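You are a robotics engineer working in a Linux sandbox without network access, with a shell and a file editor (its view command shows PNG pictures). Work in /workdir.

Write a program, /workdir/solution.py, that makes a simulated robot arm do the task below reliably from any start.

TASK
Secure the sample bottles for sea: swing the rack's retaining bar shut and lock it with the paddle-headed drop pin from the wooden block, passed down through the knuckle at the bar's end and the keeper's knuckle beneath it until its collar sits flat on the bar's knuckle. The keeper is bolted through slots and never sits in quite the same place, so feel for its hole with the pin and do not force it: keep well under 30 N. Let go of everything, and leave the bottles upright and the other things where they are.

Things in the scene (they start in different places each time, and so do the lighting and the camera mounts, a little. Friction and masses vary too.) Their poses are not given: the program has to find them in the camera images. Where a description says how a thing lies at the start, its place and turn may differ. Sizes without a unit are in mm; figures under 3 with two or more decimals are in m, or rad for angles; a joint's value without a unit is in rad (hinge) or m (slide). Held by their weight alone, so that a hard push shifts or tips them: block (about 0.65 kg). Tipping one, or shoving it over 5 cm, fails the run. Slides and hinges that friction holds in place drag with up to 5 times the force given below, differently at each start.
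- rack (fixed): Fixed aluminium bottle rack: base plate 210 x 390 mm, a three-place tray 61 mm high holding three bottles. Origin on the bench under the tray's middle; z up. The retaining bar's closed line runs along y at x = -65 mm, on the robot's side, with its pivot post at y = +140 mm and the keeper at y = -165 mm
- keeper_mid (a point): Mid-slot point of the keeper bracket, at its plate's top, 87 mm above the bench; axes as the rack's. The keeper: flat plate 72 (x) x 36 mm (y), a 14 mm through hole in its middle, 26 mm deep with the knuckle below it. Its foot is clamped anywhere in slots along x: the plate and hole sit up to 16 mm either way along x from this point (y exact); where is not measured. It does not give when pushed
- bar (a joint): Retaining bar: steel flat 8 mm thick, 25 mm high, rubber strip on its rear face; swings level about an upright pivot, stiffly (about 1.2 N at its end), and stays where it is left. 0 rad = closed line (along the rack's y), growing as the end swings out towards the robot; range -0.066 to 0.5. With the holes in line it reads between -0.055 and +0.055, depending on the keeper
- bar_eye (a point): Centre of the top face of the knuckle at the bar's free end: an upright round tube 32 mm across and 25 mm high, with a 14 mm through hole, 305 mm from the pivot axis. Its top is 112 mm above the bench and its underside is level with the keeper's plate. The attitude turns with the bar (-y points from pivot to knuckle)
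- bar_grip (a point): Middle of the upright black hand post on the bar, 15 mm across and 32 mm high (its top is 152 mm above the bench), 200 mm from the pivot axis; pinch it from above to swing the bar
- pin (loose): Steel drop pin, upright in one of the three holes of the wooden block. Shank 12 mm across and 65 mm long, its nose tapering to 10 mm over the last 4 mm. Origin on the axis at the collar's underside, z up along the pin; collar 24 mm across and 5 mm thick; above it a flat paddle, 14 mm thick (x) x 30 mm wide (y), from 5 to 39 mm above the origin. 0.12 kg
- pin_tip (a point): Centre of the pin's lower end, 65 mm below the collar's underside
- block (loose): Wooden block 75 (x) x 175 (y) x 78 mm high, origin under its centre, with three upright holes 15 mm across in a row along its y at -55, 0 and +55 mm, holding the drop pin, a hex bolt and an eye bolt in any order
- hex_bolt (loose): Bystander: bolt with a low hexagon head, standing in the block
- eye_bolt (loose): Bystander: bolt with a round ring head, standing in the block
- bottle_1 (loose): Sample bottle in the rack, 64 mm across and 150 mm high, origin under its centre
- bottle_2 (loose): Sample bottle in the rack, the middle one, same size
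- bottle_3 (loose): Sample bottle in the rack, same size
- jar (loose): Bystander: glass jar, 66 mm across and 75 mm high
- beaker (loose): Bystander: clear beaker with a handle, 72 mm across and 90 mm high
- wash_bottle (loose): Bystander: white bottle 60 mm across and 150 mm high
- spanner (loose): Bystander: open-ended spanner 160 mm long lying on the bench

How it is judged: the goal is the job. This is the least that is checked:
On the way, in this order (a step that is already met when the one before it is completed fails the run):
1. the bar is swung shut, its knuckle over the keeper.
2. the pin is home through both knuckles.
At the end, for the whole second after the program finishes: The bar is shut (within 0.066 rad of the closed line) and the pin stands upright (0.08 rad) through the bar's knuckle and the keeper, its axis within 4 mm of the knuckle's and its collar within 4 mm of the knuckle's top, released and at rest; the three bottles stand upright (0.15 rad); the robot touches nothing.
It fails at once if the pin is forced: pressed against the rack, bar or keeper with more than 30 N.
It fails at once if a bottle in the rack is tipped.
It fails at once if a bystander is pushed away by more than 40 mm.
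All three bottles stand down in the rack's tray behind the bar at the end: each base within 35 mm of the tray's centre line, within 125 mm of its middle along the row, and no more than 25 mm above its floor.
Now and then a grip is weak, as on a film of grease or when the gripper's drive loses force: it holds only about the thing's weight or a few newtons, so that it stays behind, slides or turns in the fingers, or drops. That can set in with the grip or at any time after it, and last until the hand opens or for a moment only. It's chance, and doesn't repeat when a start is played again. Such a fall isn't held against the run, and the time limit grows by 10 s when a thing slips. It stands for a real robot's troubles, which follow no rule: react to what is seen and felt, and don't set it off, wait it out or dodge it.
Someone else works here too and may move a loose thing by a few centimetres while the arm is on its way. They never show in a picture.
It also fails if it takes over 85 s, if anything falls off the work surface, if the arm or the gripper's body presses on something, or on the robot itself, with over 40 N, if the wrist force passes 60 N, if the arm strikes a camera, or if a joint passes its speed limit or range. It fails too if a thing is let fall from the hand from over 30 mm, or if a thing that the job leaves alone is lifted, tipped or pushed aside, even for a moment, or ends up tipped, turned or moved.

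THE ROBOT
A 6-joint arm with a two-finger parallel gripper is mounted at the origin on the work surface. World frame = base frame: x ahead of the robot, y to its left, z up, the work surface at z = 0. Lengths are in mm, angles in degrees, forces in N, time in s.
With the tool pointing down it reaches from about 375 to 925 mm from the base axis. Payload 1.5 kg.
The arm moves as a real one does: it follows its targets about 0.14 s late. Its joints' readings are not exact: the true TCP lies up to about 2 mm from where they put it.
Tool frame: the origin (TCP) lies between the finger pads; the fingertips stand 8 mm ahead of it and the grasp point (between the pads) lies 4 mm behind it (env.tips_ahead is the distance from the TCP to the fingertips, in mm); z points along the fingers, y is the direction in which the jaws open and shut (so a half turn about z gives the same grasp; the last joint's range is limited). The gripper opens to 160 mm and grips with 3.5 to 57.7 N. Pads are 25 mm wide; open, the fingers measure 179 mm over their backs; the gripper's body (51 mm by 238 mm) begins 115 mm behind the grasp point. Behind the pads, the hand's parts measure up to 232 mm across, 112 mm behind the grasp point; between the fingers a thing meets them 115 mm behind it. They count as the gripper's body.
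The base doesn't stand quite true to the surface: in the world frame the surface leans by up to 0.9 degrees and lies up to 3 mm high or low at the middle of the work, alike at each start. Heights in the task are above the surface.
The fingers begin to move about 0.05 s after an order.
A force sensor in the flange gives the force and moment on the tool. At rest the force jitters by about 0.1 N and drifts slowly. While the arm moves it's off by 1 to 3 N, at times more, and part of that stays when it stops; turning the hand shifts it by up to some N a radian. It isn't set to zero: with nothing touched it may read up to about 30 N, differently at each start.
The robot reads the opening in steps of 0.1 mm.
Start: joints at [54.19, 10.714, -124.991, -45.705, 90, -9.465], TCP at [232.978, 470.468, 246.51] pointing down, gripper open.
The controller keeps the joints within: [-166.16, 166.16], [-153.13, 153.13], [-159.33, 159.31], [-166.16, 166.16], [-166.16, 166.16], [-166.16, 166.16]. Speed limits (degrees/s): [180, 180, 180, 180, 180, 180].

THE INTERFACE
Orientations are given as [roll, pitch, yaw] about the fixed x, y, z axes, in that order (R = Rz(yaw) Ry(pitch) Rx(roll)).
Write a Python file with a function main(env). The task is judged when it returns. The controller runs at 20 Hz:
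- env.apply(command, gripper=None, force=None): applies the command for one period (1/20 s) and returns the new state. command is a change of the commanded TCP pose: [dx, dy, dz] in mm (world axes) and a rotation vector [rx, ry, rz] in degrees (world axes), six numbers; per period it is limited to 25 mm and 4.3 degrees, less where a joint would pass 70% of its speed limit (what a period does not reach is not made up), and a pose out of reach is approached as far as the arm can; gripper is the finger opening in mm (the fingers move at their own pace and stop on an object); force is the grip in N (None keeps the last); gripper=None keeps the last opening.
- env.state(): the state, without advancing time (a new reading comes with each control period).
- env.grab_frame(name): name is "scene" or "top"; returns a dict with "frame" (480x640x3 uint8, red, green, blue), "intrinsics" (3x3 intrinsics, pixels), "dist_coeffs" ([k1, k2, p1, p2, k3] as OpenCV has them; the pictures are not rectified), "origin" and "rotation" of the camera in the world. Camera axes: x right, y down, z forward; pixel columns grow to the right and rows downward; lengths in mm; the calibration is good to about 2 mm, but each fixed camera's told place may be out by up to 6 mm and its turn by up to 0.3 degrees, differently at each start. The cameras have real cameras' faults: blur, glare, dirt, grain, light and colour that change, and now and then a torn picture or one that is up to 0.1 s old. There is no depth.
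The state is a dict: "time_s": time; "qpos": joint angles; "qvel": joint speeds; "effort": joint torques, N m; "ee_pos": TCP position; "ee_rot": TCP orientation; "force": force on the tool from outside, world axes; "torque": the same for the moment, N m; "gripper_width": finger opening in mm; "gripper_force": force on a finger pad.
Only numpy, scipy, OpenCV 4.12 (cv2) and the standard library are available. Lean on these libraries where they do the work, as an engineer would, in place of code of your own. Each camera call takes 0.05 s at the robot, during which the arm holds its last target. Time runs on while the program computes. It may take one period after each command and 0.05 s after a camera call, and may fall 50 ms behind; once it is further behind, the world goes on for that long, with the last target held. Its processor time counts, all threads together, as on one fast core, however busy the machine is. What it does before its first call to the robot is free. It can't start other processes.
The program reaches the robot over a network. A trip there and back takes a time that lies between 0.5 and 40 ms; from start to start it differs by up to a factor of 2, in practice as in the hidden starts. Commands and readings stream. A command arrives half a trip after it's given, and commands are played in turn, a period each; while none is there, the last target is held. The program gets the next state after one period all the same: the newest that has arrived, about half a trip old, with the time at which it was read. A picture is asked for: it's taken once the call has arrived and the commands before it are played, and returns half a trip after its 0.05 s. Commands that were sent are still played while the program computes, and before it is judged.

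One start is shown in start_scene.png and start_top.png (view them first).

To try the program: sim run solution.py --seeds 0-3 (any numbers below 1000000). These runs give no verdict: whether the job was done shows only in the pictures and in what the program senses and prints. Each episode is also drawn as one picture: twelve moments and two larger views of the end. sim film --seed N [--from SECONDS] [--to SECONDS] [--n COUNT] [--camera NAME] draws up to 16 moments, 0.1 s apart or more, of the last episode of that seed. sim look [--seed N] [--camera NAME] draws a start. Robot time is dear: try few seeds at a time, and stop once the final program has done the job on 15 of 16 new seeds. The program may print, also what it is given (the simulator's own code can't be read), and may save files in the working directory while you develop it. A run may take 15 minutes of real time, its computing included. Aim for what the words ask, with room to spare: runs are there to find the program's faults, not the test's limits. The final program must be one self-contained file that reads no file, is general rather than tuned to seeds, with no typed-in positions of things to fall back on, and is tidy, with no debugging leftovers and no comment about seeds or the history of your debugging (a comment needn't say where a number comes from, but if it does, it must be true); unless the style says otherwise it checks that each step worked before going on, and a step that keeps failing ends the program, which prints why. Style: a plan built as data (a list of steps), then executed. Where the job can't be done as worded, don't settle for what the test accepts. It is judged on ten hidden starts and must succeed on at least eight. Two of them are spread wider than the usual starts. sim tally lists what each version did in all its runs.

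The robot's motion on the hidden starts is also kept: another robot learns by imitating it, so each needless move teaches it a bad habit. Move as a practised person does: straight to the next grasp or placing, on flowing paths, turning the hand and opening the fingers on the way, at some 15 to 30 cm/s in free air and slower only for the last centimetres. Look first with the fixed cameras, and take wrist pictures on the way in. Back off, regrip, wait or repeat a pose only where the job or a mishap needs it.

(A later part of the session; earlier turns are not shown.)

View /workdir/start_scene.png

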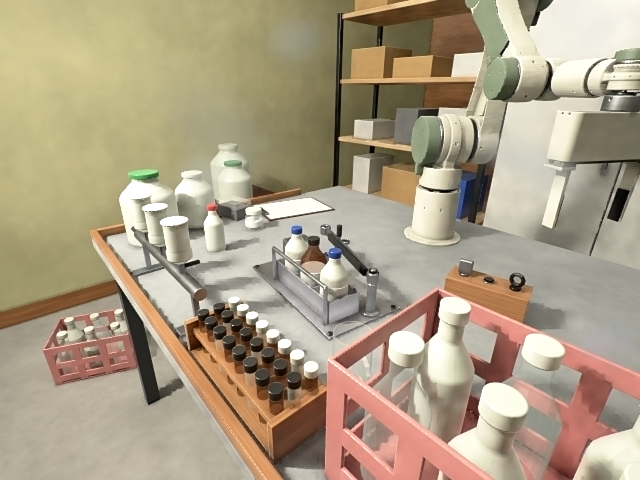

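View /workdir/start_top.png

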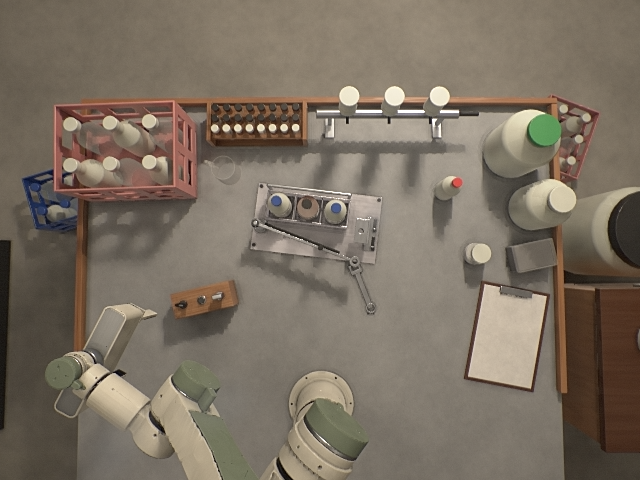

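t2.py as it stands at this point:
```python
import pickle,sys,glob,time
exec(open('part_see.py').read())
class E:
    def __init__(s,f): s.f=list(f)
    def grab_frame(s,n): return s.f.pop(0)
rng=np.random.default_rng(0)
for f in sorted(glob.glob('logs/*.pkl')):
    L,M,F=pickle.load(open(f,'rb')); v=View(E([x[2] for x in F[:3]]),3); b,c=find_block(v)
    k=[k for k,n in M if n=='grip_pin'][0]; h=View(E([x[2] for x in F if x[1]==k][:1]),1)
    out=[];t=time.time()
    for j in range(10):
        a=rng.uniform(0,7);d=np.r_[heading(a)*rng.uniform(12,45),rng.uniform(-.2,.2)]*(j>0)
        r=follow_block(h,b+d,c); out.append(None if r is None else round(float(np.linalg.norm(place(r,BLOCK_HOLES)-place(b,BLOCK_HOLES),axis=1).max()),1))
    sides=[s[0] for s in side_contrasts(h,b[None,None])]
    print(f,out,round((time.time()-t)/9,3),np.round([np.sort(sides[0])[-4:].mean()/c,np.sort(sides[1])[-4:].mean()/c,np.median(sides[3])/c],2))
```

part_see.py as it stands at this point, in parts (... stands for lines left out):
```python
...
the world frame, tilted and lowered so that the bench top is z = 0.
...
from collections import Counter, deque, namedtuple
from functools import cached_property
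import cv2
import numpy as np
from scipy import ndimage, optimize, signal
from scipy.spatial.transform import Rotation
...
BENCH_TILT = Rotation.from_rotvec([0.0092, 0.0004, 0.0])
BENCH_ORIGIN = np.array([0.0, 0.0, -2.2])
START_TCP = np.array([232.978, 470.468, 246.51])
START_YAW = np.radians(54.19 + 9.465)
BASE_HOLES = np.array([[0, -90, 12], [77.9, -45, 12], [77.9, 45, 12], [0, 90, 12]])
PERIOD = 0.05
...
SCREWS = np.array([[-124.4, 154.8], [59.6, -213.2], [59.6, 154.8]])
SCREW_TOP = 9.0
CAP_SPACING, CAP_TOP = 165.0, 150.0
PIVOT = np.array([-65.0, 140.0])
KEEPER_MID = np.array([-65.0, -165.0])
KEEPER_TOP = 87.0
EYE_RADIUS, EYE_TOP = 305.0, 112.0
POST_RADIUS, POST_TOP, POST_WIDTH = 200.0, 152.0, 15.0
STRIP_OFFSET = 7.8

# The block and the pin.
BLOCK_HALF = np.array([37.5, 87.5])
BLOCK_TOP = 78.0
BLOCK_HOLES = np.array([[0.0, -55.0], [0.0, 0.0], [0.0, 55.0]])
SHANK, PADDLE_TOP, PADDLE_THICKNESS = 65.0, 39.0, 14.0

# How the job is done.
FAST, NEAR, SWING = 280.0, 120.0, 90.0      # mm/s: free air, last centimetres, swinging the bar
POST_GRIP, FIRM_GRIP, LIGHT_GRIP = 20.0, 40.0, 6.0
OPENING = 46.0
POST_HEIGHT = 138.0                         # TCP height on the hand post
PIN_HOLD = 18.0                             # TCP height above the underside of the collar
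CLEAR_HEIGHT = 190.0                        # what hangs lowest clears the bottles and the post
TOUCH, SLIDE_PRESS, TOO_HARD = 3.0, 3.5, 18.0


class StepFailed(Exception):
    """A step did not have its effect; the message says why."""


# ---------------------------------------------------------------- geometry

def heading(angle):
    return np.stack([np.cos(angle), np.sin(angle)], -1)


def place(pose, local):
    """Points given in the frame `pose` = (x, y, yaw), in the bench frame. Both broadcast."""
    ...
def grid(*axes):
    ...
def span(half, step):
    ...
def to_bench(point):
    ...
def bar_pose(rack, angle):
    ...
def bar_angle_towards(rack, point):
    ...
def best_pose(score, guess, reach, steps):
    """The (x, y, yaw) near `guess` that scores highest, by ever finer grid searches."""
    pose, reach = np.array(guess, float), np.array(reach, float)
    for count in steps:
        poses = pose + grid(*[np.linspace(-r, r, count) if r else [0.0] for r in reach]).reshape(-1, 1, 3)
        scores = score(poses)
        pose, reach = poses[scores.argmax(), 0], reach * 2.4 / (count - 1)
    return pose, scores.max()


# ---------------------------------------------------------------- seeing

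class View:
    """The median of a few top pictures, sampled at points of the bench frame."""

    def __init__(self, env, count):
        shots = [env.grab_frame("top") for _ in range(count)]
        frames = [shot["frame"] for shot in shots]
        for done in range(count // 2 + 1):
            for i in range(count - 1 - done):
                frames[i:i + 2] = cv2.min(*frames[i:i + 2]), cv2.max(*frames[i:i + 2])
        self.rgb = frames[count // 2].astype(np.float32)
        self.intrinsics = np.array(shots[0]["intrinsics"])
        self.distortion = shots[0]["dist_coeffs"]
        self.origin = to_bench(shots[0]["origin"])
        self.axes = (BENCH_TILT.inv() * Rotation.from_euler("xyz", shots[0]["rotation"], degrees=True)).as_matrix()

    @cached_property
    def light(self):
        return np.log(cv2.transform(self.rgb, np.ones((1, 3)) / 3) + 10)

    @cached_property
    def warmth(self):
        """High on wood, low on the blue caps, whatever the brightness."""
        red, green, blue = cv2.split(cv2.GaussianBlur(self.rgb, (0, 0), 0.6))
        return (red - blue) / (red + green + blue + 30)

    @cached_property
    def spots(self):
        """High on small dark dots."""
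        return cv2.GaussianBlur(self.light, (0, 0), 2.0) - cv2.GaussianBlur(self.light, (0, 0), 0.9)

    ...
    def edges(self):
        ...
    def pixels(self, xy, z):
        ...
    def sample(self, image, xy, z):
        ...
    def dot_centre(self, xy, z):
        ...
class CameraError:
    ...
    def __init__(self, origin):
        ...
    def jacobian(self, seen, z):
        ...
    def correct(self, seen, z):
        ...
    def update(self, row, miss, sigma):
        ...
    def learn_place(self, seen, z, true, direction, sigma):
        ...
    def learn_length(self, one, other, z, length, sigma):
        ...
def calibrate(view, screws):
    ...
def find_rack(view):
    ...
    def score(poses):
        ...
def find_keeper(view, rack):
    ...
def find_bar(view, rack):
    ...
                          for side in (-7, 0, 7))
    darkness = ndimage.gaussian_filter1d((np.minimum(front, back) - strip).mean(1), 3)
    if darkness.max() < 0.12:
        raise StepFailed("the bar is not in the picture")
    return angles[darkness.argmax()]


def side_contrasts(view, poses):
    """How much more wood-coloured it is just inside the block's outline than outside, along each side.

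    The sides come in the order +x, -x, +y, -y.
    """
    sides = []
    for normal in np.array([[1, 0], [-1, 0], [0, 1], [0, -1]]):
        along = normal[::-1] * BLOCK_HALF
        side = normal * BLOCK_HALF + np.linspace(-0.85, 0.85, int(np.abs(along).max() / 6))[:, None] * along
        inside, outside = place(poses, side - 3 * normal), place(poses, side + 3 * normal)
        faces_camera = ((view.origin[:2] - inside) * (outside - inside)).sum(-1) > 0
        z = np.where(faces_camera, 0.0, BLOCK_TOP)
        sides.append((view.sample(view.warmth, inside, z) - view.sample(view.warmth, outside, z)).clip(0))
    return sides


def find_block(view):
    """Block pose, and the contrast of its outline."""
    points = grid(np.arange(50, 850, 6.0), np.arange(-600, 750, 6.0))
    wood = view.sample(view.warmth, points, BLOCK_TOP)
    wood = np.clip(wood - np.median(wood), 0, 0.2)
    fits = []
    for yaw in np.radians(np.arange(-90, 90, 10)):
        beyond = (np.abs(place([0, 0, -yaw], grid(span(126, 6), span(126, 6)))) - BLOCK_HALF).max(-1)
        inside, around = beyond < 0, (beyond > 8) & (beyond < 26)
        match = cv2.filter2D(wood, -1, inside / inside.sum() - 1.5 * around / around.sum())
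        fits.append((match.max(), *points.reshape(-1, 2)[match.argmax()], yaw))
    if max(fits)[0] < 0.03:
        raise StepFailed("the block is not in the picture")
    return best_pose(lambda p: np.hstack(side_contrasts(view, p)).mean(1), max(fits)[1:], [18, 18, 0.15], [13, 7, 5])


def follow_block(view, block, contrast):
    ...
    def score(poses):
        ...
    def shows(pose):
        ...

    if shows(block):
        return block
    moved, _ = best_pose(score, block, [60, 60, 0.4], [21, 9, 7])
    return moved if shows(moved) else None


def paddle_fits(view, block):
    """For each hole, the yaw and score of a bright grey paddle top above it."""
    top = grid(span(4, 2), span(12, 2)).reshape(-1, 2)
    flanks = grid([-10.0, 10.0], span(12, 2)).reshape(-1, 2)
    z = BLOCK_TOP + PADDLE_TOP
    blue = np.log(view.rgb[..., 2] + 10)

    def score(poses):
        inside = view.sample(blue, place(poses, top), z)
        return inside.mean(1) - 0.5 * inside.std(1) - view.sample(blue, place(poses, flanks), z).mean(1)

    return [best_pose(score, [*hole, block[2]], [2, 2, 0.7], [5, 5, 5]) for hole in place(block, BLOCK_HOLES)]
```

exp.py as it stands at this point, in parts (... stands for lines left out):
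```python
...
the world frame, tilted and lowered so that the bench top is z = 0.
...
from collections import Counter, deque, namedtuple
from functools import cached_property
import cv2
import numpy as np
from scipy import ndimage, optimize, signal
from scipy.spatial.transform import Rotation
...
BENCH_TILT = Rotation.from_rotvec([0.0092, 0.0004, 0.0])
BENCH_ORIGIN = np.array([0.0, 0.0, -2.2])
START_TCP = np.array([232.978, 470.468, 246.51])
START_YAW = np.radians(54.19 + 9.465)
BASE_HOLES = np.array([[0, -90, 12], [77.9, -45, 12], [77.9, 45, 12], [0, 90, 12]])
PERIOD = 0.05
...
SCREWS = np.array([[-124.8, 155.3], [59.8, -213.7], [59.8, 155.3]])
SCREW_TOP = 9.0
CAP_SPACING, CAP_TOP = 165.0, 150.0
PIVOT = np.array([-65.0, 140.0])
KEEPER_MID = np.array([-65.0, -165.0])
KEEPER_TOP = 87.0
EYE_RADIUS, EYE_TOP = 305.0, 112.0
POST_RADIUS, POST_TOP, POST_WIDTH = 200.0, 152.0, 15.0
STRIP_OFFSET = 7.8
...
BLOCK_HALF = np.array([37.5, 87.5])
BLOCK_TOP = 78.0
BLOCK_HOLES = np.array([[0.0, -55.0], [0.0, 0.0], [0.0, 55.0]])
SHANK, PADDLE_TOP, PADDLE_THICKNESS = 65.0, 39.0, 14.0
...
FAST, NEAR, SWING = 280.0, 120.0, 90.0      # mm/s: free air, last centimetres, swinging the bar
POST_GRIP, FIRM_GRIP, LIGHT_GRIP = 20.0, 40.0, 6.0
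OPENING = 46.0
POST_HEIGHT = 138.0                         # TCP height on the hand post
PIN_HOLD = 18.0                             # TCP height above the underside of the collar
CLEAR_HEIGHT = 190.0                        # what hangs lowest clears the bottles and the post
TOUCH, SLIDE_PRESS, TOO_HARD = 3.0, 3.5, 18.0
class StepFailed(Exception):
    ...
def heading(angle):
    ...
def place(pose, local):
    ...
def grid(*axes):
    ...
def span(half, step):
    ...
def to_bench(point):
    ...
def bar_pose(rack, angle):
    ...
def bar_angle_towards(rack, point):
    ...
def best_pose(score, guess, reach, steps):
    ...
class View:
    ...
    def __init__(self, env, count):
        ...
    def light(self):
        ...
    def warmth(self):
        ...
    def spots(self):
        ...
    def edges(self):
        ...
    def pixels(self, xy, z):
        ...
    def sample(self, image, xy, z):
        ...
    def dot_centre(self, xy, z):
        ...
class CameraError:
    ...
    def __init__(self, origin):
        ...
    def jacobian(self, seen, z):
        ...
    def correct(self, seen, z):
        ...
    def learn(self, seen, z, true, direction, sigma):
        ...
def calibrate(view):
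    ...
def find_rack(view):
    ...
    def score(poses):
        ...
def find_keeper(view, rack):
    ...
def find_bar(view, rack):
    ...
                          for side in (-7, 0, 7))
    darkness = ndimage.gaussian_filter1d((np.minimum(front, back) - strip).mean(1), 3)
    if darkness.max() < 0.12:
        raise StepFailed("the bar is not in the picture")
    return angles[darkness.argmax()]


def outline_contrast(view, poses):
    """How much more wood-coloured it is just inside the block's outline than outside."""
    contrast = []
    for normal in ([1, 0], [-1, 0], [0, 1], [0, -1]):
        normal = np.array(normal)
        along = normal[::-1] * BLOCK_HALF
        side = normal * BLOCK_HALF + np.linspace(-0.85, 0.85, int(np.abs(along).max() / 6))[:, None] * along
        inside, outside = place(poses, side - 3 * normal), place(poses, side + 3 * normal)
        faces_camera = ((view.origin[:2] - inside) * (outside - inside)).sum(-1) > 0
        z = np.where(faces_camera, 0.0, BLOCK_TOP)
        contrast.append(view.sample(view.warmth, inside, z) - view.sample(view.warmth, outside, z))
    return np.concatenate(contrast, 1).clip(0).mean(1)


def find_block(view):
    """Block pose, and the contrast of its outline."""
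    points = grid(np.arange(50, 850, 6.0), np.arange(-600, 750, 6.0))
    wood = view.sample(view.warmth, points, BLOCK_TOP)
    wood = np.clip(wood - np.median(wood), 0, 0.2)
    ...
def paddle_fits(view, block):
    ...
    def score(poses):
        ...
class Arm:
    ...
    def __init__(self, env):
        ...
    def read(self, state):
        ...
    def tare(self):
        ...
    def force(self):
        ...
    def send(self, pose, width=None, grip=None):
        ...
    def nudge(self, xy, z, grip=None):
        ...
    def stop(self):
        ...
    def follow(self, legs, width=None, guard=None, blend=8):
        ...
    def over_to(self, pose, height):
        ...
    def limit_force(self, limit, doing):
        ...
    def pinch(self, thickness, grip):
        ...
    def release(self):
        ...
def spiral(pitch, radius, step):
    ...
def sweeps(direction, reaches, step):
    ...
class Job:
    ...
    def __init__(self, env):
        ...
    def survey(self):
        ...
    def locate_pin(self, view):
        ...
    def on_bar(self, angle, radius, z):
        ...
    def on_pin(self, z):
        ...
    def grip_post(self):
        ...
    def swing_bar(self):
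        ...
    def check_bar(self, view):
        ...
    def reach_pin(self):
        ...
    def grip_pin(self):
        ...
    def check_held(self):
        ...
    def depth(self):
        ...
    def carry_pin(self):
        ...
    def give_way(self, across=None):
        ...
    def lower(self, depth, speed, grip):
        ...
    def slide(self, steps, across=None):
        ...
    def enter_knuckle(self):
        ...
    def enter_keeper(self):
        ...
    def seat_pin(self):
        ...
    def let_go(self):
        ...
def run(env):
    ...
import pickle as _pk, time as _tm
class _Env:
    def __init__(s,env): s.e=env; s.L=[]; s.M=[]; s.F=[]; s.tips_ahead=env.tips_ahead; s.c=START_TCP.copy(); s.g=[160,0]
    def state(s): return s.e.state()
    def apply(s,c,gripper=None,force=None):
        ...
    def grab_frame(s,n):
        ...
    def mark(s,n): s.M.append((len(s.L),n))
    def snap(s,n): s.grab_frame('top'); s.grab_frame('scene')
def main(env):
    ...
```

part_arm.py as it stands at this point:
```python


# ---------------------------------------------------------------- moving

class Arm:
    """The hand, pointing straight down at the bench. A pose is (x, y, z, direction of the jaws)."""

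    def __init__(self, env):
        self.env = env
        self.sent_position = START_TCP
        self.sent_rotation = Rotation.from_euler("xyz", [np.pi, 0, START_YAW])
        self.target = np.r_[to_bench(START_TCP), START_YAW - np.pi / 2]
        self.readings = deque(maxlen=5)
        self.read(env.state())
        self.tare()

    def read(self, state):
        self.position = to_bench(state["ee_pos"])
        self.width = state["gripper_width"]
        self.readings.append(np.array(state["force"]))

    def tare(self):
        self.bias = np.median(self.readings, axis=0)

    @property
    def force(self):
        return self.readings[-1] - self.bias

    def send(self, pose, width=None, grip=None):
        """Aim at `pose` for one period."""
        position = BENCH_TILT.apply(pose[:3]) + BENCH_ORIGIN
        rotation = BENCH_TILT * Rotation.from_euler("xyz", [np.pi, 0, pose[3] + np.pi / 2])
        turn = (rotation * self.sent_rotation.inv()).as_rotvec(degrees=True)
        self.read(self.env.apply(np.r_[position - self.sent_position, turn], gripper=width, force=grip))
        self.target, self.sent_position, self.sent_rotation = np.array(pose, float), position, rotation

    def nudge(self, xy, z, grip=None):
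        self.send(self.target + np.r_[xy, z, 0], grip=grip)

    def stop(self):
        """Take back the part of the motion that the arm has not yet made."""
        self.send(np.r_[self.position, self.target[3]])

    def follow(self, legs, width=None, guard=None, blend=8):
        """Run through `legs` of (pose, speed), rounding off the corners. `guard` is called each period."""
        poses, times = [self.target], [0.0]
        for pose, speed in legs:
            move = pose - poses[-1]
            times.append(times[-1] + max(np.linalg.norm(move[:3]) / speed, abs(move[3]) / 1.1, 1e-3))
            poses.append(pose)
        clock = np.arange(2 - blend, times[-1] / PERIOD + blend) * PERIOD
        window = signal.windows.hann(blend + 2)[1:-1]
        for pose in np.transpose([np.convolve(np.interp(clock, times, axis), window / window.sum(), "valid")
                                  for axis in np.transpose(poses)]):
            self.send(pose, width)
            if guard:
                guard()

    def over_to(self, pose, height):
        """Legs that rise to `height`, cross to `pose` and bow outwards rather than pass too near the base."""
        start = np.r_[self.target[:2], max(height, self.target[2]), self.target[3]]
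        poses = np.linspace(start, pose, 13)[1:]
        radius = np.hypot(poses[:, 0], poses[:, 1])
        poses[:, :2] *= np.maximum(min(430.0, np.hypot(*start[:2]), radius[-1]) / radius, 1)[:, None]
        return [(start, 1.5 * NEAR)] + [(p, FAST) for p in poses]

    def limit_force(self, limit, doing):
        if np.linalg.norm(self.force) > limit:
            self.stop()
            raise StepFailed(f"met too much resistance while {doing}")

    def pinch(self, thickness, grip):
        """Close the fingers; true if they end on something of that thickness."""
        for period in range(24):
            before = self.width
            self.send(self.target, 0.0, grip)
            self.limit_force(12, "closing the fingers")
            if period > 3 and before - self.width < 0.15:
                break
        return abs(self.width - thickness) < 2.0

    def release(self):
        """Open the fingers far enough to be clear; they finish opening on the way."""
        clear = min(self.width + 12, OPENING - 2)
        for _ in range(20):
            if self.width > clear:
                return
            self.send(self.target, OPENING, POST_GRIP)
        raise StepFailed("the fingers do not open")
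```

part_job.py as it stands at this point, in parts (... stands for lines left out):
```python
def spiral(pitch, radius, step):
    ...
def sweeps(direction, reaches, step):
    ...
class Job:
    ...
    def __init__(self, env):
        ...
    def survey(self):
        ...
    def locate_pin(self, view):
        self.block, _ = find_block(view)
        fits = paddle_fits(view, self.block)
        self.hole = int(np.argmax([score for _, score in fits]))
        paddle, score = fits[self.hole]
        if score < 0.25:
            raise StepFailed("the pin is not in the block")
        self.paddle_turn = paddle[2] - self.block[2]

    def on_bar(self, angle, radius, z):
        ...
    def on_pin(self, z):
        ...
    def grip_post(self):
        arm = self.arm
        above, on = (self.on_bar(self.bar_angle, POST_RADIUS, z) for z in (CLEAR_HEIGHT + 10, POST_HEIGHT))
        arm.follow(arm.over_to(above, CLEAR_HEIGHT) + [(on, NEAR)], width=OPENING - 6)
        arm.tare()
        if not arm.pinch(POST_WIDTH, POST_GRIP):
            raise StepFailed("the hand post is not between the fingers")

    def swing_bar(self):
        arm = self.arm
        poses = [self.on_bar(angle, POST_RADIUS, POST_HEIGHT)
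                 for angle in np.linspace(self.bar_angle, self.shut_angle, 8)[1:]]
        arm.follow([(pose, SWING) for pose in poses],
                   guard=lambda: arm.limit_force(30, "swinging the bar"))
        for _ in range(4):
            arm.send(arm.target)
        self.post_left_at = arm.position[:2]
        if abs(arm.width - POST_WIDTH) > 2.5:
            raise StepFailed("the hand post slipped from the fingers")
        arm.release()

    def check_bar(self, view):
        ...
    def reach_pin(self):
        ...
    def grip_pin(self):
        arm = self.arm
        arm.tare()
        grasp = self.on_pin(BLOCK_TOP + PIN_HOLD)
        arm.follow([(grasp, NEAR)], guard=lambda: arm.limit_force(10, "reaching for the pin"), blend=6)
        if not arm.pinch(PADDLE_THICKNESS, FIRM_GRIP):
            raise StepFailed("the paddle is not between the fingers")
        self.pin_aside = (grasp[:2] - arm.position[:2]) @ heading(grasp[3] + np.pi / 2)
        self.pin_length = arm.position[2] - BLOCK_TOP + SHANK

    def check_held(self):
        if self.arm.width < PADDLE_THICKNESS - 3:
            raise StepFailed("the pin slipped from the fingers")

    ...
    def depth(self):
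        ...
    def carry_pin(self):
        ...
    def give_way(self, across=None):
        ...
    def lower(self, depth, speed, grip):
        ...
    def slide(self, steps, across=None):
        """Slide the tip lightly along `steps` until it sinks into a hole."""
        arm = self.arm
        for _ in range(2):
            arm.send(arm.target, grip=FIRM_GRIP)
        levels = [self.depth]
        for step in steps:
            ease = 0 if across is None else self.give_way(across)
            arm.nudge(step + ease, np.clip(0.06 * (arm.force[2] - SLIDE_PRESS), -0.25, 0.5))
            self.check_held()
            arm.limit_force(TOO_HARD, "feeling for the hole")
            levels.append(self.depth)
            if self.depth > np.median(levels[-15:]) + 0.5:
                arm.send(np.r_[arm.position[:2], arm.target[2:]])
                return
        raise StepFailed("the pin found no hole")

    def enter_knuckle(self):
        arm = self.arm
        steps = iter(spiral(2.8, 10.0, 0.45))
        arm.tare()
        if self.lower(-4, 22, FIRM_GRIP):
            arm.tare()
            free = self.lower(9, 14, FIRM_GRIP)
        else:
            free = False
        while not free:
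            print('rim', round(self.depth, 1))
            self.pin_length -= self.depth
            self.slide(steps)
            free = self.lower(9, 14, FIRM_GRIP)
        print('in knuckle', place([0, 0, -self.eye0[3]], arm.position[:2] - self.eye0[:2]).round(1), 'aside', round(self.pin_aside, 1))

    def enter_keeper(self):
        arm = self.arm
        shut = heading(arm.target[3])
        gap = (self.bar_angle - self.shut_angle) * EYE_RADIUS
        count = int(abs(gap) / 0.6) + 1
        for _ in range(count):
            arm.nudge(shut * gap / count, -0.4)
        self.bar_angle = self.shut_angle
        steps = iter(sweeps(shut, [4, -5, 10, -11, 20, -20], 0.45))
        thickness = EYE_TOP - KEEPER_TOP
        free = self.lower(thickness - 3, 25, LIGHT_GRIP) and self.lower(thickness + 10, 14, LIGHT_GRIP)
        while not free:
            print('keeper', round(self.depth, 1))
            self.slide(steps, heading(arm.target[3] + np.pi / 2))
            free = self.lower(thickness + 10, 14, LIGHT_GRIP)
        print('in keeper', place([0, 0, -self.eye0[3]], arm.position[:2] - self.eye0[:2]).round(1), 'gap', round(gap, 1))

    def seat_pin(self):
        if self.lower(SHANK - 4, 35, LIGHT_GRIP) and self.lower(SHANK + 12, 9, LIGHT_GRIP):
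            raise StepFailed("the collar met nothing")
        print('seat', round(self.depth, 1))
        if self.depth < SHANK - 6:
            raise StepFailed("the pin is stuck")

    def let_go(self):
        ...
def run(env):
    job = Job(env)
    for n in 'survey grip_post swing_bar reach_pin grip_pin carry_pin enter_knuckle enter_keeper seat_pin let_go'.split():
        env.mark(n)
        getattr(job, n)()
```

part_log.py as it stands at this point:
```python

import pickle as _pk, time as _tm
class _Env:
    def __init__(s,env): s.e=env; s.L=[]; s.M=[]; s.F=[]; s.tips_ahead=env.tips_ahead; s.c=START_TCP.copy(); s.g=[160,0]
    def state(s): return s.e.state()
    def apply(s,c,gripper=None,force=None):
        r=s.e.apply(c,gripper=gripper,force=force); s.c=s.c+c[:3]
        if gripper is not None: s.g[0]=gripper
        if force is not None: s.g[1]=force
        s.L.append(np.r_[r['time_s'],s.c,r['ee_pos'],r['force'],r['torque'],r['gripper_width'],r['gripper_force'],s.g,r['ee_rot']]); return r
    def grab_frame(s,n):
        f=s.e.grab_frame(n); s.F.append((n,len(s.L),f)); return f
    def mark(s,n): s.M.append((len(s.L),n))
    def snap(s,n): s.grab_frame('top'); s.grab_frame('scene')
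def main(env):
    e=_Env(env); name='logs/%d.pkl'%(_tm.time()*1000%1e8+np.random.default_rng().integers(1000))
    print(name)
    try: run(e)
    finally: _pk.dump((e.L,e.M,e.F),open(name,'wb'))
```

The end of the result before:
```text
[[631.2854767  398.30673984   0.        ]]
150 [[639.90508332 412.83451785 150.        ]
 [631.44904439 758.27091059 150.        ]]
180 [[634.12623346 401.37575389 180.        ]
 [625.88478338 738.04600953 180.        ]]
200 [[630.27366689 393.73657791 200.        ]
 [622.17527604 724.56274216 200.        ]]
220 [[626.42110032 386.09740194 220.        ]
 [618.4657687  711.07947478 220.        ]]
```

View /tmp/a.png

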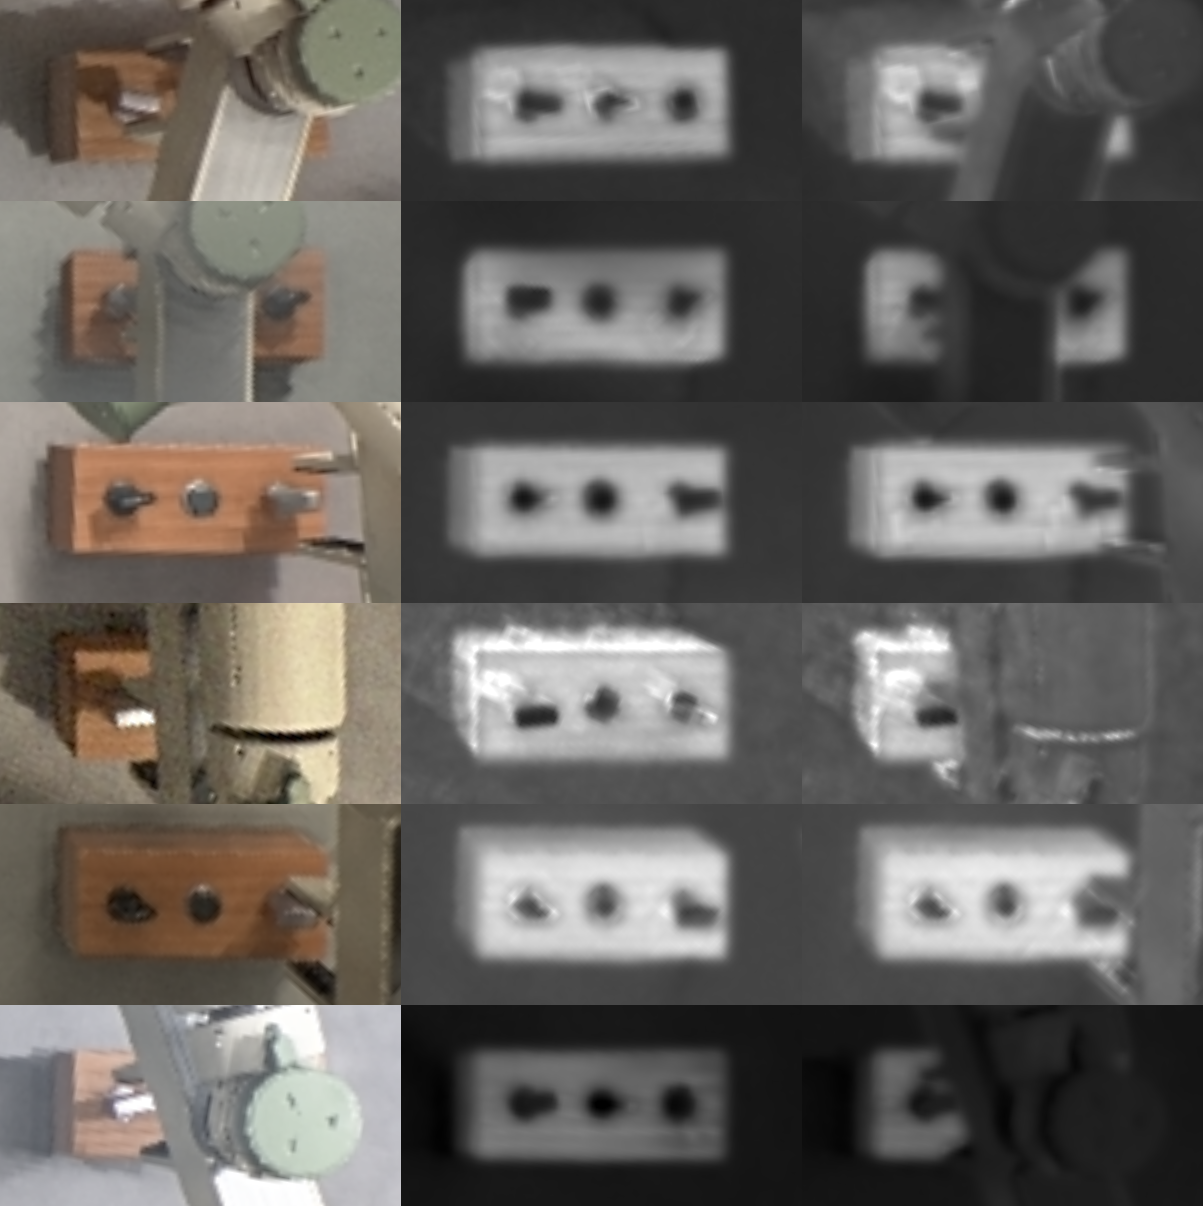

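```bash
cd /workdir; python3 - <<'E'
s=open('part_see.py').read()
a=s.index("def side_contrasts"); b=s.index("def find_block")
s=s[:a]+'''def outline_contrast(view, poses):
    """How much more wood-coloured it is just inside the block's outline than just outside."""
    sides = []
    for normal in np.array([[1, 0], [-1, 0], [0, 1], [0, -1]]):
        along = normal[::-1] * BLOCK_HALF
        side = normal * BLOCK_HALF + np.linspace(-0.85, 0.85, int(np.abs(along).max() / 6))[:, None] * along
        inside, outside = place(poses, side - 3 * normal), place(poses, side + 3 * normal)
        faces_camera = ((view.origin[:2] - inside) * (outside - inside)).sum(-1) > 0
        z = np.where(faces_camera, 0.0, BLOCK_TOP)
        sides.append(view.sample(view.warmth, inside, z) - view.sample(view.warmth, outside, z))
    return np.hstack(sides).clip(0).mean(1)


'''+s[b:]
s=s.replace('''"""Block pose, and the contrast of its outline."""''','''"""Block pose: roughly as a wood-coloured oblong, then from its outline."""''')
a=s.index("    return best_pose(lambda p: np.hstack(side"); b=s.index("def paddle_fits")
s=s[:a]+'''    return best_pose(lambda p: outline_contrast(view, p), max(fits)[1:], [18, 18, 0.15], [13, 7, 5])[0]


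class BlockTracker:
    """Finds the block again by its looks, also when the hand hides much of it."""

    STEP, REACH = 3.0, 60.0

    def __init__(self, view, block):
        self.points = grid(span(54, self.STEP), span(114, self.STEP))
        self.looks = view.sample(view.wood_detail, place(block, self.points), BLOCK_TOP)
        # The hand's edge looks like the block's far end, so that end is left out.
        away = np.sign((block[:2] - view.origin[:2]) @ heading(block[2] + np.pi / 2))
        self.looks[away * self.points[..., 1] > BLOCK_HALF[1] - 15] = 0
        self.looks /= (self.looks ** 2).sum()

    def follow(self, view, block):
        """The block's pose now; `block` itself unless it has plainly moved."""
        around = grid(span(54 + self.REACH, self.STEP), span(114 + self.REACH, self.STEP))
        fits = []
        for yaw in block[2] + span(0.36, 0.09):
            match = cv2.matchTemplate(view.sample(view.wood_detail, place([*block[:2], yaw], around), BLOCK_TOP),
                                      self.looks, cv2.TM_CCORR)
            shift = np.array(np.unravel_index(match.argmax(), match.shape)) * self.STEP - self.REACH
            fits.append((match.max(), *place([*block[:2], yaw], shift), yaw))
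        telling = np.abs(self.looks) > np.quantile(np.abs(self.looks), 0.8)

        def score(poses):
            return view.sample(view.wood_detail, place(poses, self.points[telling]), BLOCK_TOP) @ self.looks[telling]

        if score(block) > 0.7 * score(np.array(max(fits)[1:])):
            return block
        moved, match = best_pose(score, max(fits)[1:], [2, 2, 0.06], [5, 3])
        if match < 0.1:
            raise StepFailed("the block is out of sight")
        return moved


'''+s[b:]
s=s.replace('''    @cached_property
    def spots''','''    @cached_property
    def wood_detail(self):
        return self.warmth - cv2.GaussianBlur(self.warmth, (0, 0), 2.5)

    @cached_property
    def spots''')
open('part_see.py','w').write(s)
E
cat > t2.py <<'E'
import pickle,sys,glob,time
exec(open('part_see.py').read())
class E:
    def __init__(s,f): s.f=list(f)
    def grab_frame(s,n): return s.f.pop(0)
rng=np.random.default_rng(0)
for f in sorted(glob.glob('logs/*.pkl')):
    L,M,F=pickle.load(open(f,'rb')); v=View(E([x[2] for x in F[:3]]),3); b=find_block(v); T=BlockTracker(v,b)
    hi=np.argmax([x[1] for x in paddle_fits(v,b)])
    k=[k for k,n in M if n=='grip_pin'][0]; h=View(E([x[2] for x in F if x[1]==k][:1]),1)
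    out=[];t=time.time()
    for j in range(10):
        a=rng.uniform(0,7);d=np.r_[heading(a)*rng.uniform(5,50),rng.uniform(-.2,.2)]*(j>0)
        r=T.follow(h,b+d); out.append(round(float(np.linalg.norm(place(r,BLOCK_HOLES)-place(b,BLOCK_HOLES),axis=1)[hi]),1))
    print(f,out,round((time.time()-t)/10,3),(h.sample(h.wood_detail,place(b,T.points),78.)*T.looks).sum().round(2))
E
python3 t2.py
```

```text
logs/19407359.pkl [0.0, 0.9, 0.1, 1.0, 0.6, 0.1, 0.4, 0.5, 0.0, 0.3] 0.024 0.36
logs/19407510.pkl [0.0, 1.1, 0.5, 0.7, 1.4, 0.9, 0.8, 0.2, 0.9, 0.3] 0.02 0.48
logs/19407743.pkl [0.0, 0.9, 0.4, 0.6, 0.9, 1.1, 0.7, 0.2, 0.9, 0.6] 0.02 1.01
logs/19408003.pkl [0.0, 0.8, 0.3, 0.7, 0.3, 1.4, 0.5, 0.5, 0.6, 0.5] 0.021 0.37
logs/19434319.pkl [0.0, 0.7, 0.4, 0.7, 0.4, 0.6, 0.7, 0.6, 0.2, 0.6] 0.02 0.92
logs/19434453.pkl [0.0, 2.3, 2.4, 2.4, 2.5, 2.1, 2.3, 2.0, 2.2, 2.7] 0.019 0.28
```

```bash
cd /workdir; python3 - <<'E'
s=open('part_see.py').read()
a=s.index("# How the job is done."); b=s.index("class StepFailed")
s=s[:a]+'''# How the job is done.
FAST, NEAR, SWING = 280.0, 130.0, 100.0     # mm/s: in free air, close to things, swinging the bar
POST_GRIP, FIRM_GRIP = 20.0, 40.0
LIGHT_GRIP = 6.0                            # the pin slides in the fingers before it can be forced
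OPENING = 46.0
POST_HEIGHT = 138.0                         # TCP height on the hand post
HOVER_HEIGHT = 148.0                        # TCP height just above the things in the block
CLEAR_HEIGHT = 185.0                        # clear of the bottles and the hand post
PIN_HOLD = 18.0                             # TCP height above the underside of the collar
KEEPER_DEPTH = EYE_TOP - KEEPER_TOP         # depths are those of the pin's tip below the knuckle's top
TOUCH, PRESS, TOO_HARD = 3.0, 3.5, 18.0     # N on the pin: touching, sliding, giving up
SLIDE_STEP = 0.45                           # per period
TRIES = 3


'''+s[b:]
open('part_see.py','w').write(s)
s=open('part_arm.py').read()
s=s.replace('''    def stop(self):
        """Take back the part of the motion that the arm has not yet made."""
        self.send(np.r_[self.position, self.target[3]])

''','''    def hold(self, periods):
        for _ in range(periods):
            self.send(self.target)

''')
s=s.replace('''        if np.linalg.norm(self.force) > limit:
            self.stop()
''','''        """Above `limit`, take back the motion that the arm has not yet made, and fail."""
        if np.linalg.norm(self.force) > limit:
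            back = np.clip(self.position - self.target[:3], -14, 14)
            self.nudge(back[:2], back[2])
''')
s=s.replace("def pinch(self, thickness, grip):","def pinch(self, thickness, grip, limit):").replace('limit_force(12,','limit_force(limit,')
s=s.replace("self.send(self.target, OPENING, POST_GRIP)","self.send(self.target, OPENING)")
s=s.replace('''        return [(start, 1.5 * NEAR)]''','''        return [(start, 1.5 * NEAR)]''')
s=s.replace("self.target = np.r_[to_bench(START_TCP), START_YAW - np.pi / 2]","self.home = self.target = np.r_[to_bench(START_TCP), START_YAW - np.pi / 2]")
open('part_arm.py','w').write(s)
E
cat > part_job.py <<'E'


# ---------------------------------------------------------------- the job

def search_steps(corners, yaw):
    """Even sideways steps through `corners`, given as (across the bar, along the bar) from the start."""
    corners = place([0, 0, yaw], np.vstack([[0, 0], corners]))
    distance = np.r_[0, np.cumsum(np.linalg.norm(np.diff(corners, axis=0), axis=1))]
    marks = np.arange(0, distance[-1], SLIDE_STEP)
    return iter(np.diff([np.interp(marks, distance, axis) for axis in corners.T]).T)


# Over the knuckle: a small spiral, then strokes along the bar, the way the pin can turn in the fingers.
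SPIRAL_TURN = np.linspace(0, 3.5 * np.pi, 50)
KNUCKLE_SEARCH = np.vstack([heading(SPIRAL_TURN) * 0.44 * SPIRAL_TURN[:, None],
                            [[0, -11], [2.6, -11], [2.6, 11], [0, 11], [0, 4], [-2.6, 4], [-2.6, 11],
                             [-5.2, 11], [-5.2, -11], [-2.6, -11], [-2.6, -4], [5.2, -8], [5.2, 8]]])
# On the keeper: to and fro, taking the bar along.
KEEPER_SEARCH = np.array([[5, 0], [-6, 0], [12, 0], [-13, 0], [24, 0], [-24, 0]])


class Job:
    """The steps of the plan, their recoveries, and what has been found out so far."""

    def __init__(self, env):
        self.env = env
        self.arm = Arm(env)
        self.view = None
        self.post_left_at = None

    # Where things are

    def on_bar(self, angle, radius, z):
        """Hand pose over the bar at `radius` from the pivot, jaws across it."""
        bar = bar_pose(self.rack, angle)
        return np.r_[self.camera.correct(place(bar, [0, -radius]), EYE_TOP), z, bar[2]]

    def on_pin(self, z):
        """Hand pose over the pin in the block, jaws across the paddle."""
        xy = self.camera.correct(place(self.block, self.pin_hole), BLOCK_TOP)
        return np.r_[xy, z, (self.block[2] + self.paddle_turn + 1.45) % np.pi - 1.45]

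    @property
    def bar_gap(self):
        """How far the bar's knuckle has yet to go to stand over the keeper's hole."""
        return (self.bar_angle - self.shut_angle) * EYE_RADIUS

    @property
    def bar_is_shut(self):
        return abs(self.bar_gap) < 7.0

    @property
    def holds_pin(self):
        return abs(self.arm.width - PADDLE_THICKNESS) < 3.0

    @property
    def depth(self):
        return EYE_TOP + self.pin_length - self.arm.position[2]

    # Looking

    def survey_rack(self):
        self.view = View(self.env, 3)
        self.rack, screws = find_rack(self.view)
        self.camera = calibrate(self.view, screws)
        self.shut_angle = bar_angle_towards(self.rack, find_keeper(self.view, self.rack))

    def survey_bar_and_pin(self):
        self.bar_angle = find_bar(self.view, self.rack)
        self.block = find_block(self.view)
        self.tracker = BlockTracker(self.view, self.block)
        fits = paddle_fits(self.view, self.block)
        hole = np.argmax([score for _, score in fits])
        paddle, score = fits[hole]
        if score < 0.25:
            raise StepFailed("the pin is not in the block")
        self.pin_hole, self.paddle_turn = BLOCK_HOLES[hole], paddle[2] - self.block[2]

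    def glance(self):
        """One picture, to notice if the block has been moved."""
        self.view = View(self.env, 1)
        self.block = self.tracker.follow(self.view, self.block)

    # The bar

    def grip_post(self):
        arm = self.arm
        above, on = (self.on_bar(self.bar_angle, POST_RADIUS, z) for z in (CLEAR_HEIGHT + 15, POST_HEIGHT))
        arm.follow(arm.over_to(above, CLEAR_HEIGHT) + [(on, NEAR)], width=OPENING - 6)
        arm.tare()
        if not arm.pinch(POST_WIDTH, POST_GRIP, 25):
            raise StepFailed("the hand post is not between the fingers")

    def swing_bar(self):
        arm = self.arm
        angles = np.linspace(self.bar_angle, self.shut_angle, 8)[1:]
        arm.follow([(self.on_bar(angle, POST_RADIUS, POST_HEIGHT), SWING) for angle in angles],
                   guard=lambda: arm.limit_force(30, "swinging the bar"))
        self.glance()
        arm.hold(1)
        self.post_left_at = arm.position[:2] if abs(arm.width - POST_WIDTH) < 1.5 else None
        arm.release()

    def check_bar(self):
        """See where the bar was left. The hand knew where it left the post, which corrects the camera."""
        self.bar_angle = find_bar(self.view, self.rack)
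        bar = bar_pose(self.rack, self.bar_angle)
        left_at, self.post_left_at = self.post_left_at, None
        if not self.bar_is_shut:
            raise StepFailed(f"the bar stands {self.bar_gap:.0f} mm from the keeper's hole")
        if left_at is not None:
            self.camera.learn_place(place(bar, [0, -POST_RADIUS]), EYE_TOP, left_at, heading(bar[2]), 0.5)

    # Fetching the pin

    def reach_pin(self):
        arm = self.arm
        arm.follow(arm.over_to(self.on_pin(CLEAR_HEIGHT + 10), CLEAR_HEIGHT + 10) + [(self.on_pin(HOVER_HEIGHT), NEAR)],
                   width=OPENING, blend=7)
        self.glance()

    def grip_pin(self):
        arm = self.arm
        grasp = self.on_pin(BLOCK_TOP + PIN_HOLD)
        if np.linalg.norm(grasp[:2] - arm.target[:2]) > 4:
            arm.follow([(self.on_pin(HOVER_HEIGHT), NEAR)])
        arm.tare()
        arm.follow([(grasp, 100.0)], guard=lambda: arm.limit_force(10, "reaching for the pin"), blend=6)
        if not arm.pinch(PADDLE_THICKNESS, FIRM_GRIP, 12):
            raise StepFailed("the paddle is not between the fingers")
        self.pin_aside = (grasp[:2] - arm.position[:2]) @ heading(grasp[3] + np.pi / 2)
        self.pin_length = arm.position[2] - BLOCK_TOP + SHANK

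    def check_held(self):
        if not self.holds_pin:
            raise StepFailed("the pin slipped from the fingers")

    def over_knuckle(self, tip_height):
        return self.on_bar(self.bar_angle, EYE_RADIUS + self.pin_aside, tip_height + self.pin_length)

    def carry_pin(self):
        """Draw the pin and carry it over, stopping short by as much as it could have slid down in the fingers."""
        arm = self.arm
        above = self.over_knuckle(CLEAR_HEIGHT)
        arm.follow([(arm.target + [0, 0, SHANK, 0], NEAR)] + arm.over_to(above, above[2])
                   + [(self.over_knuckle(EYE_TOP + 26), NEAR)], guard=self.check_held)

    # Feeling the pin home

    def ease(self, bar_yields):
        """A small step away from the sideways force on the pin, leaving out the way the bar should yield."""
        force = self.arm.force[:2]
        if bar_yields:
            along = heading(self.arm.target[3] + np.pi / 2)
            force = (force @ along) * along
        size = max(np.linalg.norm(force), 1.0)
        return force / size * min(0.05 * (size - 1.0), 0.4)

    def press(self, sideways, grip=None):
        """One period of resting the tip lightly on what is beneath it."""
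        arm = self.arm
        arm.nudge(sideways, np.clip(0.06 * (arm.force[2] - PRESS), -0.25, 0.5), grip)
        self.check_held()
        arm.limit_force(TOO_HARD, "feeling for the hole")

    def lower(self, depth, speed, grip, drift=0.0):
        """Lower the tip to `depth`, moving `drift` sideways each period; false if it comes to rest first."""
        arm = self.arm
        while EYE_TOP + self.pin_length - arm.target[2] < depth:
            ease = self.ease(7 < self.depth < KEEPER_DEPTH + 4) if self.depth > 0 else np.zeros(2)
            arm.nudge(drift + ease, -speed * PERIOD, grip)
            self.check_held()
            if arm.force[2] > TOUCH + 0.25 * np.linalg.norm(arm.force[:2]):
                met_at = self.depth
                arm.nudge([0, 0], arm.position[2] - 0.7 - arm.target[2])
                arm.hold(2)
                if self.depth < met_at + 0.7:
                    return False
        return True

    def slide(self, steps, in_knuckle):
        """Slide the tip lightly along `steps` until it sinks."""
        arm = self.arm
        levels = deque([self.depth], maxlen=15)
        for step in steps:
            self.press(step + self.ease(True) if in_knuckle else step, FIRM_GRIP)
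            levels.append(self.depth)
            if self.depth > np.median(levels) + 0.5:
                arm.nudge(arm.position[:2] - arm.target[:2], 0)
                return
        raise StepFailed("the pin found no hole")

    def enter_knuckle(self):
        steps = search_steps(KNUCKLE_SEARCH, self.arm.target[3])
        self.arm.tare()
        free = self.lower(-4, 25, FIRM_GRIP)
        if free:
            self.arm.tare()
        while not (free and self.lower(10, 15, FIRM_GRIP)):
            if self.depth < 2.5:
                self.pin_length -= self.depth
            self.slide(steps, in_knuckle=False)
            free = True

    def enter_keeper(self):
        """Take the bar over what is left of its way while going down, then feel for the keeper's hole."""
        yaw = self.arm.target[3]
        gap = self.bar_gap + np.clip(self.bar_gap, -1, 1) if abs(self.bar_gap) > 1 else 0.0
        steps = search_steps(KEEPER_SEARCH * (1 if self.bar_gap > 0 else -1), yaw)
        self.bar_angle = self.shut_angle
        periods, speed = 8, 15
        free = not gap or self.lower(10 + periods * speed * PERIOD, speed, FIRM_GRIP, gap / periods * heading(yaw))
        free = free and self.lower(KEEPER_DEPTH - 3, 30, LIGHT_GRIP)
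        while not (free and self.lower(KEEPER_DEPTH + 11, 17, LIGHT_GRIP)):
            self.slide(steps, in_knuckle=True)
            free = True

    def seat_pin(self):
        if self.lower(SHANK - 3, 40, LIGHT_GRIP) and self.lower(SHANK + 12, 9, LIGHT_GRIP):
            raise StepFailed("the collar met nothing")
        if self.depth < SHANK - 4:
            raise StepFailed(f"the pin stops {SHANK - self.depth:.0f} mm early")

    def let_go(self):
        arm = self.arm
        arm.release()
        arm.follow([(arm.target + [0, 0, 60, 0], 1.5 * NEAR)])
        arm.hold(2)

    # Recoveries. Each returns the step to go on from.

    def start_over(self):
        return Job.survey_rack

    def look_again(self):
        """Let go, clear the camera's view and take new pictures."""
        arm = self.arm
        arm.release()
        arm.follow(arm.over_to(arm.home, CLEAR_HEIGHT + 15))
        self.view = View(self.env, 3)
        return Job.survey_bar_and_pin

    def retake_from_block(self):
        arm = self.arm
        if np.linalg.norm(arm.position - self.on_pin(BLOCK_TOP + PIN_HOLD)[:3]) > SHANK - 3:
            return self.look_again()
        arm.send(arm.target, OPENING, POST_GRIP)
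        arm.follow([(np.r_[arm.target[:2], max(HOVER_HEIGHT, arm.target[2]), arm.target[3]], NEAR)])
        self.glance()
        return Job.grip_pin

    def retry_knuckle(self):
        if not self.holds_pin:
            return self.retake_from_knuckle()
        arm = self.arm
        arm.follow([(arm.target + [0, 0, max(self.depth, 0) + 12, 0], 60.0), (self.over_knuckle(EYE_TOP + 12), 60.0)])
        return Job.enter_knuckle

    def retake_from_knuckle(self):
        """Let the pin stand, on the keeper or at home, and feel for its paddle at those two heights."""
        arm = self.arm
        depths = [SHANK, KEEPER_DEPTH] if self.depth > KEEPER_DEPTH + 10 else [KEEPER_DEPTH, SHANK]
        if self.depth < 5:
            arm.follow([(self.over_knuckle(EYE_TOP + 5), 60.0)])
        self.pin_length = SHANK + PIN_HOLD
        for depth in depths:
            arm.send(arm.target, OPENING, POST_GRIP)
            arm.release()
            arm.hold(4)
            arm.tare()
            arm.follow([(np.r_[arm.target[:2], EYE_TOP + self.pin_length - depth, arm.target[3]], 60.0)],
                       guard=lambda: arm.limit_force(10, "reaching for the pin"))
            if arm.pinch(PADDLE_THICKNESS, POST_GRIP, 25):
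                return Job.enter_keeper
        return self.look_again()


Step = namedtuple("Step", "name action recovery skip_if", defaults=[None])

PLAN = [
    Step("find the rack and the keeper's hole", Job.survey_rack, Job.start_over),
    Step("find the bar and the pin", Job.survey_bar_and_pin, Job.look_again),
    Step("pinch the hand post", Job.grip_post, Job.look_again, skip_if="bar_is_shut"),
    Step("swing the bar shut", Job.swing_bar, Job.look_again, skip_if="bar_is_shut"),
    Step("go to the pin", Job.reach_pin, Job.look_again),
    Step("check that the bar is shut", Job.check_bar, Job.look_again),
    Step("pinch the paddle", Job.grip_pin, Job.look_again),
    Step("carry the pin to the bar", Job.carry_pin, Job.retake_from_block),
    Step("feel into the bar's knuckle", Job.enter_knuckle, Job.retry_knuckle),
    Step("feel into the keeper", Job.enter_keeper, Job.retake_from_knuckle),
    Step("seat the collar", Job.seat_pin, Job.retake_from_knuckle),
    Step("let go", Job.let_go, Job.look_again),
]


def main(env):
    job = Job(env)
    actions = [step.action for step in PLAN]
    failures = Counter()
    index = 0
    while index < len(PLAN):
        step = PLAN[index]
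        try:
            if not (step.skip_if and getattr(job, step.skip_if)):
                step.action(job)
            index += 1
        except StepFailed as failure:
            print(f"Could not {step.name}: {failure}.")
            failures[step.name] += 1
            try:
                if failures[step.name] >= TRIES:
                    raise StepFailed(f"{TRIES} tries at this step have failed")
                index = actions.index(step.recovery(job))
            except StepFailed as reason:
                print(f"Giving up: {reason}.")
                return
    print("The bar is shut and the pin is home.")
E
cat > part_log.py <<'E'

import pickle as _pk, time as _tm
class _Env:
    def __init__(s,env): s.e=env; s.L=[]; s.M=[]; s.F=[]; s.tips_ahead=env.tips_ahead; s.c=START_TCP.copy(); s.g=[160,0]; s.step=''; s.n=0; s.job=None
    def state(s): return s.e.state()
    def apply(s,c,gripper=None,force=None):
        if gripper is not None: s.g[0]=gripper
        if force is not None: s.g[1]=force
        g=list(s.g); s.n+=1
        if 'FAULT' in globals(): g=FAULT(s,g)
        r=s.e.apply(c,gripper=g[0],force=g[1] or None); s.c=s.c+c[:3]
        s.L.append(np.r_[r['time_s'],s.c,r['ee_pos'],r['force'],r['torque'],r['gripper_width'],r['gripper_force'],s.g,r['ee_rot']]); return r
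    def grab_frame(s,n):
        f=s.e.grab_frame(n); s.F.append((n,len(s.L),f)); return f
_main=main
def _wrap(n):
    f=getattr(Job,n)
    def g(j):
        e=j.env; e.M.append((len(e.L),n)); e.step=n; e.n=0; e.job=j
        b0=getattr(j,'block',None)
        r=f(j)
        if n in('swing_bar','reach_pin') and j.block is not b0: print('  BLOCK MOVED in',n,(j.block-b0).round(2))
        if n=='check_bar': e.out='gap %.1f'%j.bar_gap
        if n=='carry_pin': e.eye=j.arm.target.copy(); e.pl=j.pin_length
        if n in('enter_knuckle','enter_keeper'): e.out+=' | %s %s'%(n[6:],place([0,0,-e.eye[3]],j.arm.position[:2]-e.eye[:2]).round(1))
        if n=='seat_pin': print(' ',e.out,'| seat %.1f'%j.depth,'dlen %.1f'%(j.pin_length-e.pl))
        return r
    setattr(Job,n,g); return g
PLAN=[s._replace(action=_wrap(s.action.__name__)) for s in PLAN]
_sl=Job.slide
def _slide(j,steps,in_knuckle):
    n=len(j.env.L); d=j.depth
    try: _sl(j,steps,in_knuckle)
    finally: j.env.out+=' (slide d%.1f %.1fs)'%(d,(len(j.env.L)-n)/20)
Job.slide=_slide
def main(env):
    e=_Env(env); name='logs/%d.pkl'%(_tm.time()*1000%1e8+np.random.default_rng().integers(1000))
    print(name)
    try: _main(e)
    finally:
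        try: e.grab_frame('top'); e.grab_frame('scene')
        except BaseException: pass
        _pk.dump((e.L,e.M,e.F),open(name,'wb'))
E
cat > mk.sh <<'E'
cat part_see.py part_arm.py part_job.py > solution.py; cat solution.py part_log.py > exp.py
E
sh mk.sh; rm logs/*; sim run exp.py --seeds 6-13 | grep -v drawn | sed 's/peaks.*limit)://'
```

```text
seed 6: ran (19.33 s, 0.09 s of it while the program computed)
   {'wrist_N': 11.22, 'joint_speed': 0.27}
  printed:
    logs/19755311.pkl
      gap 1.8 | knuckle [-0.  -0.2] | keeper [ 2.7 -0.3] | seat 62.5 dlen 0.0
    The bar is shut and the pin is home.
seed 7: ran (22.46 s, 0.12 s of it while the program computed)
   {'wrist_N': 13.48, 'joint_speed': 0.21}
  printed:
    logs/19754826.pkl
      gap 2.8 (slide d0.0 1.6s) (slide d4.4 0.3s) | knuckle [0.1 3.6] | keeper [3.9 3.5] | seat 62.1 dlen -0.7
    The bar is shut and the pin is home.
seed 8: ran (21.33 s, 0.1 s of it while the program computed)
   {'wrist_N': 11.38, 'joint_speed': 0.33}
  printed:
    logs/19754842.pkl
      gap 0.7 | knuckle [-0.9  0.6] | keeper [0.5 0.1] | seat 67.4 dlen 0.0
    The bar is shut and the pin is home.
seed 9: ran (20.33 s, 0.11 s of it while the program computed)
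   {'wrist_N': 9.71, 'joint_speed': 0.25}
  printed:
    logs/19754732.pkl
      gap 1.7 | knuckle [ 0.1 -0.6] | keeper [ 2.5 -0.6] | seat 65.4 dlen 0.0
    The bar is shut and the pin is home.
seed 10: ran (21.9 s, 0.1 s of it while the program computed)
   {'wrist_N': 11.99, 'joint_speed': 0.29}
  printed:
    logs/19780526.pkl
      gap -0.7 (slide d0.0 1.4s) | knuckle [2.1 2.1] (slide d25.4 0.5s) | keeper [-0.4  1.9] | seat 64.9 dlen -0.8
    The bar is shut and the pin is home.
seed 11: ran (19.42 s, 0.09 s of it while the program computed)
   {'wrist_N': 13.34, 'joint_speed': 0.27}
  printed:
    logs/19780933.pkl
      gap 1.2 (slide d0.0 0.5s) | knuckle [-1.   1.3] | keeper [1.2 1.5] | seat 64.7 dlen -0.7
    The bar is shut and the pin is home.
seed 12: ran (20.35 s, 0.09 s of it while the program computed)
   {'wrist_N': 14.04, 'joint_speed': 0.21}
  printed:
    logs/19784328.pkl
    Could not seat the collar: the pin stops 4 mm early.
      gap 2.2 | knuckle [0.2 0.4] | keeper [ 3. -0.] | keeper [ 2.  -0.3] | seat 65.2 dlen -0.3
    The bar is shut and the pin is home.
seed 13: ran (19.02 s, 0.07 s of it while the program computed)
   {'wrist_N': 11.92, 'joint_speed': 0.22}
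  printed:
    logs/19788391.pkl
      gap 0.2 | knuckle [ 0.  -0.2] | keeper [ 0.  -0.1] | seat 65.5 dlen 0.0
    The bar is shut and the pin is home.
8 run
```

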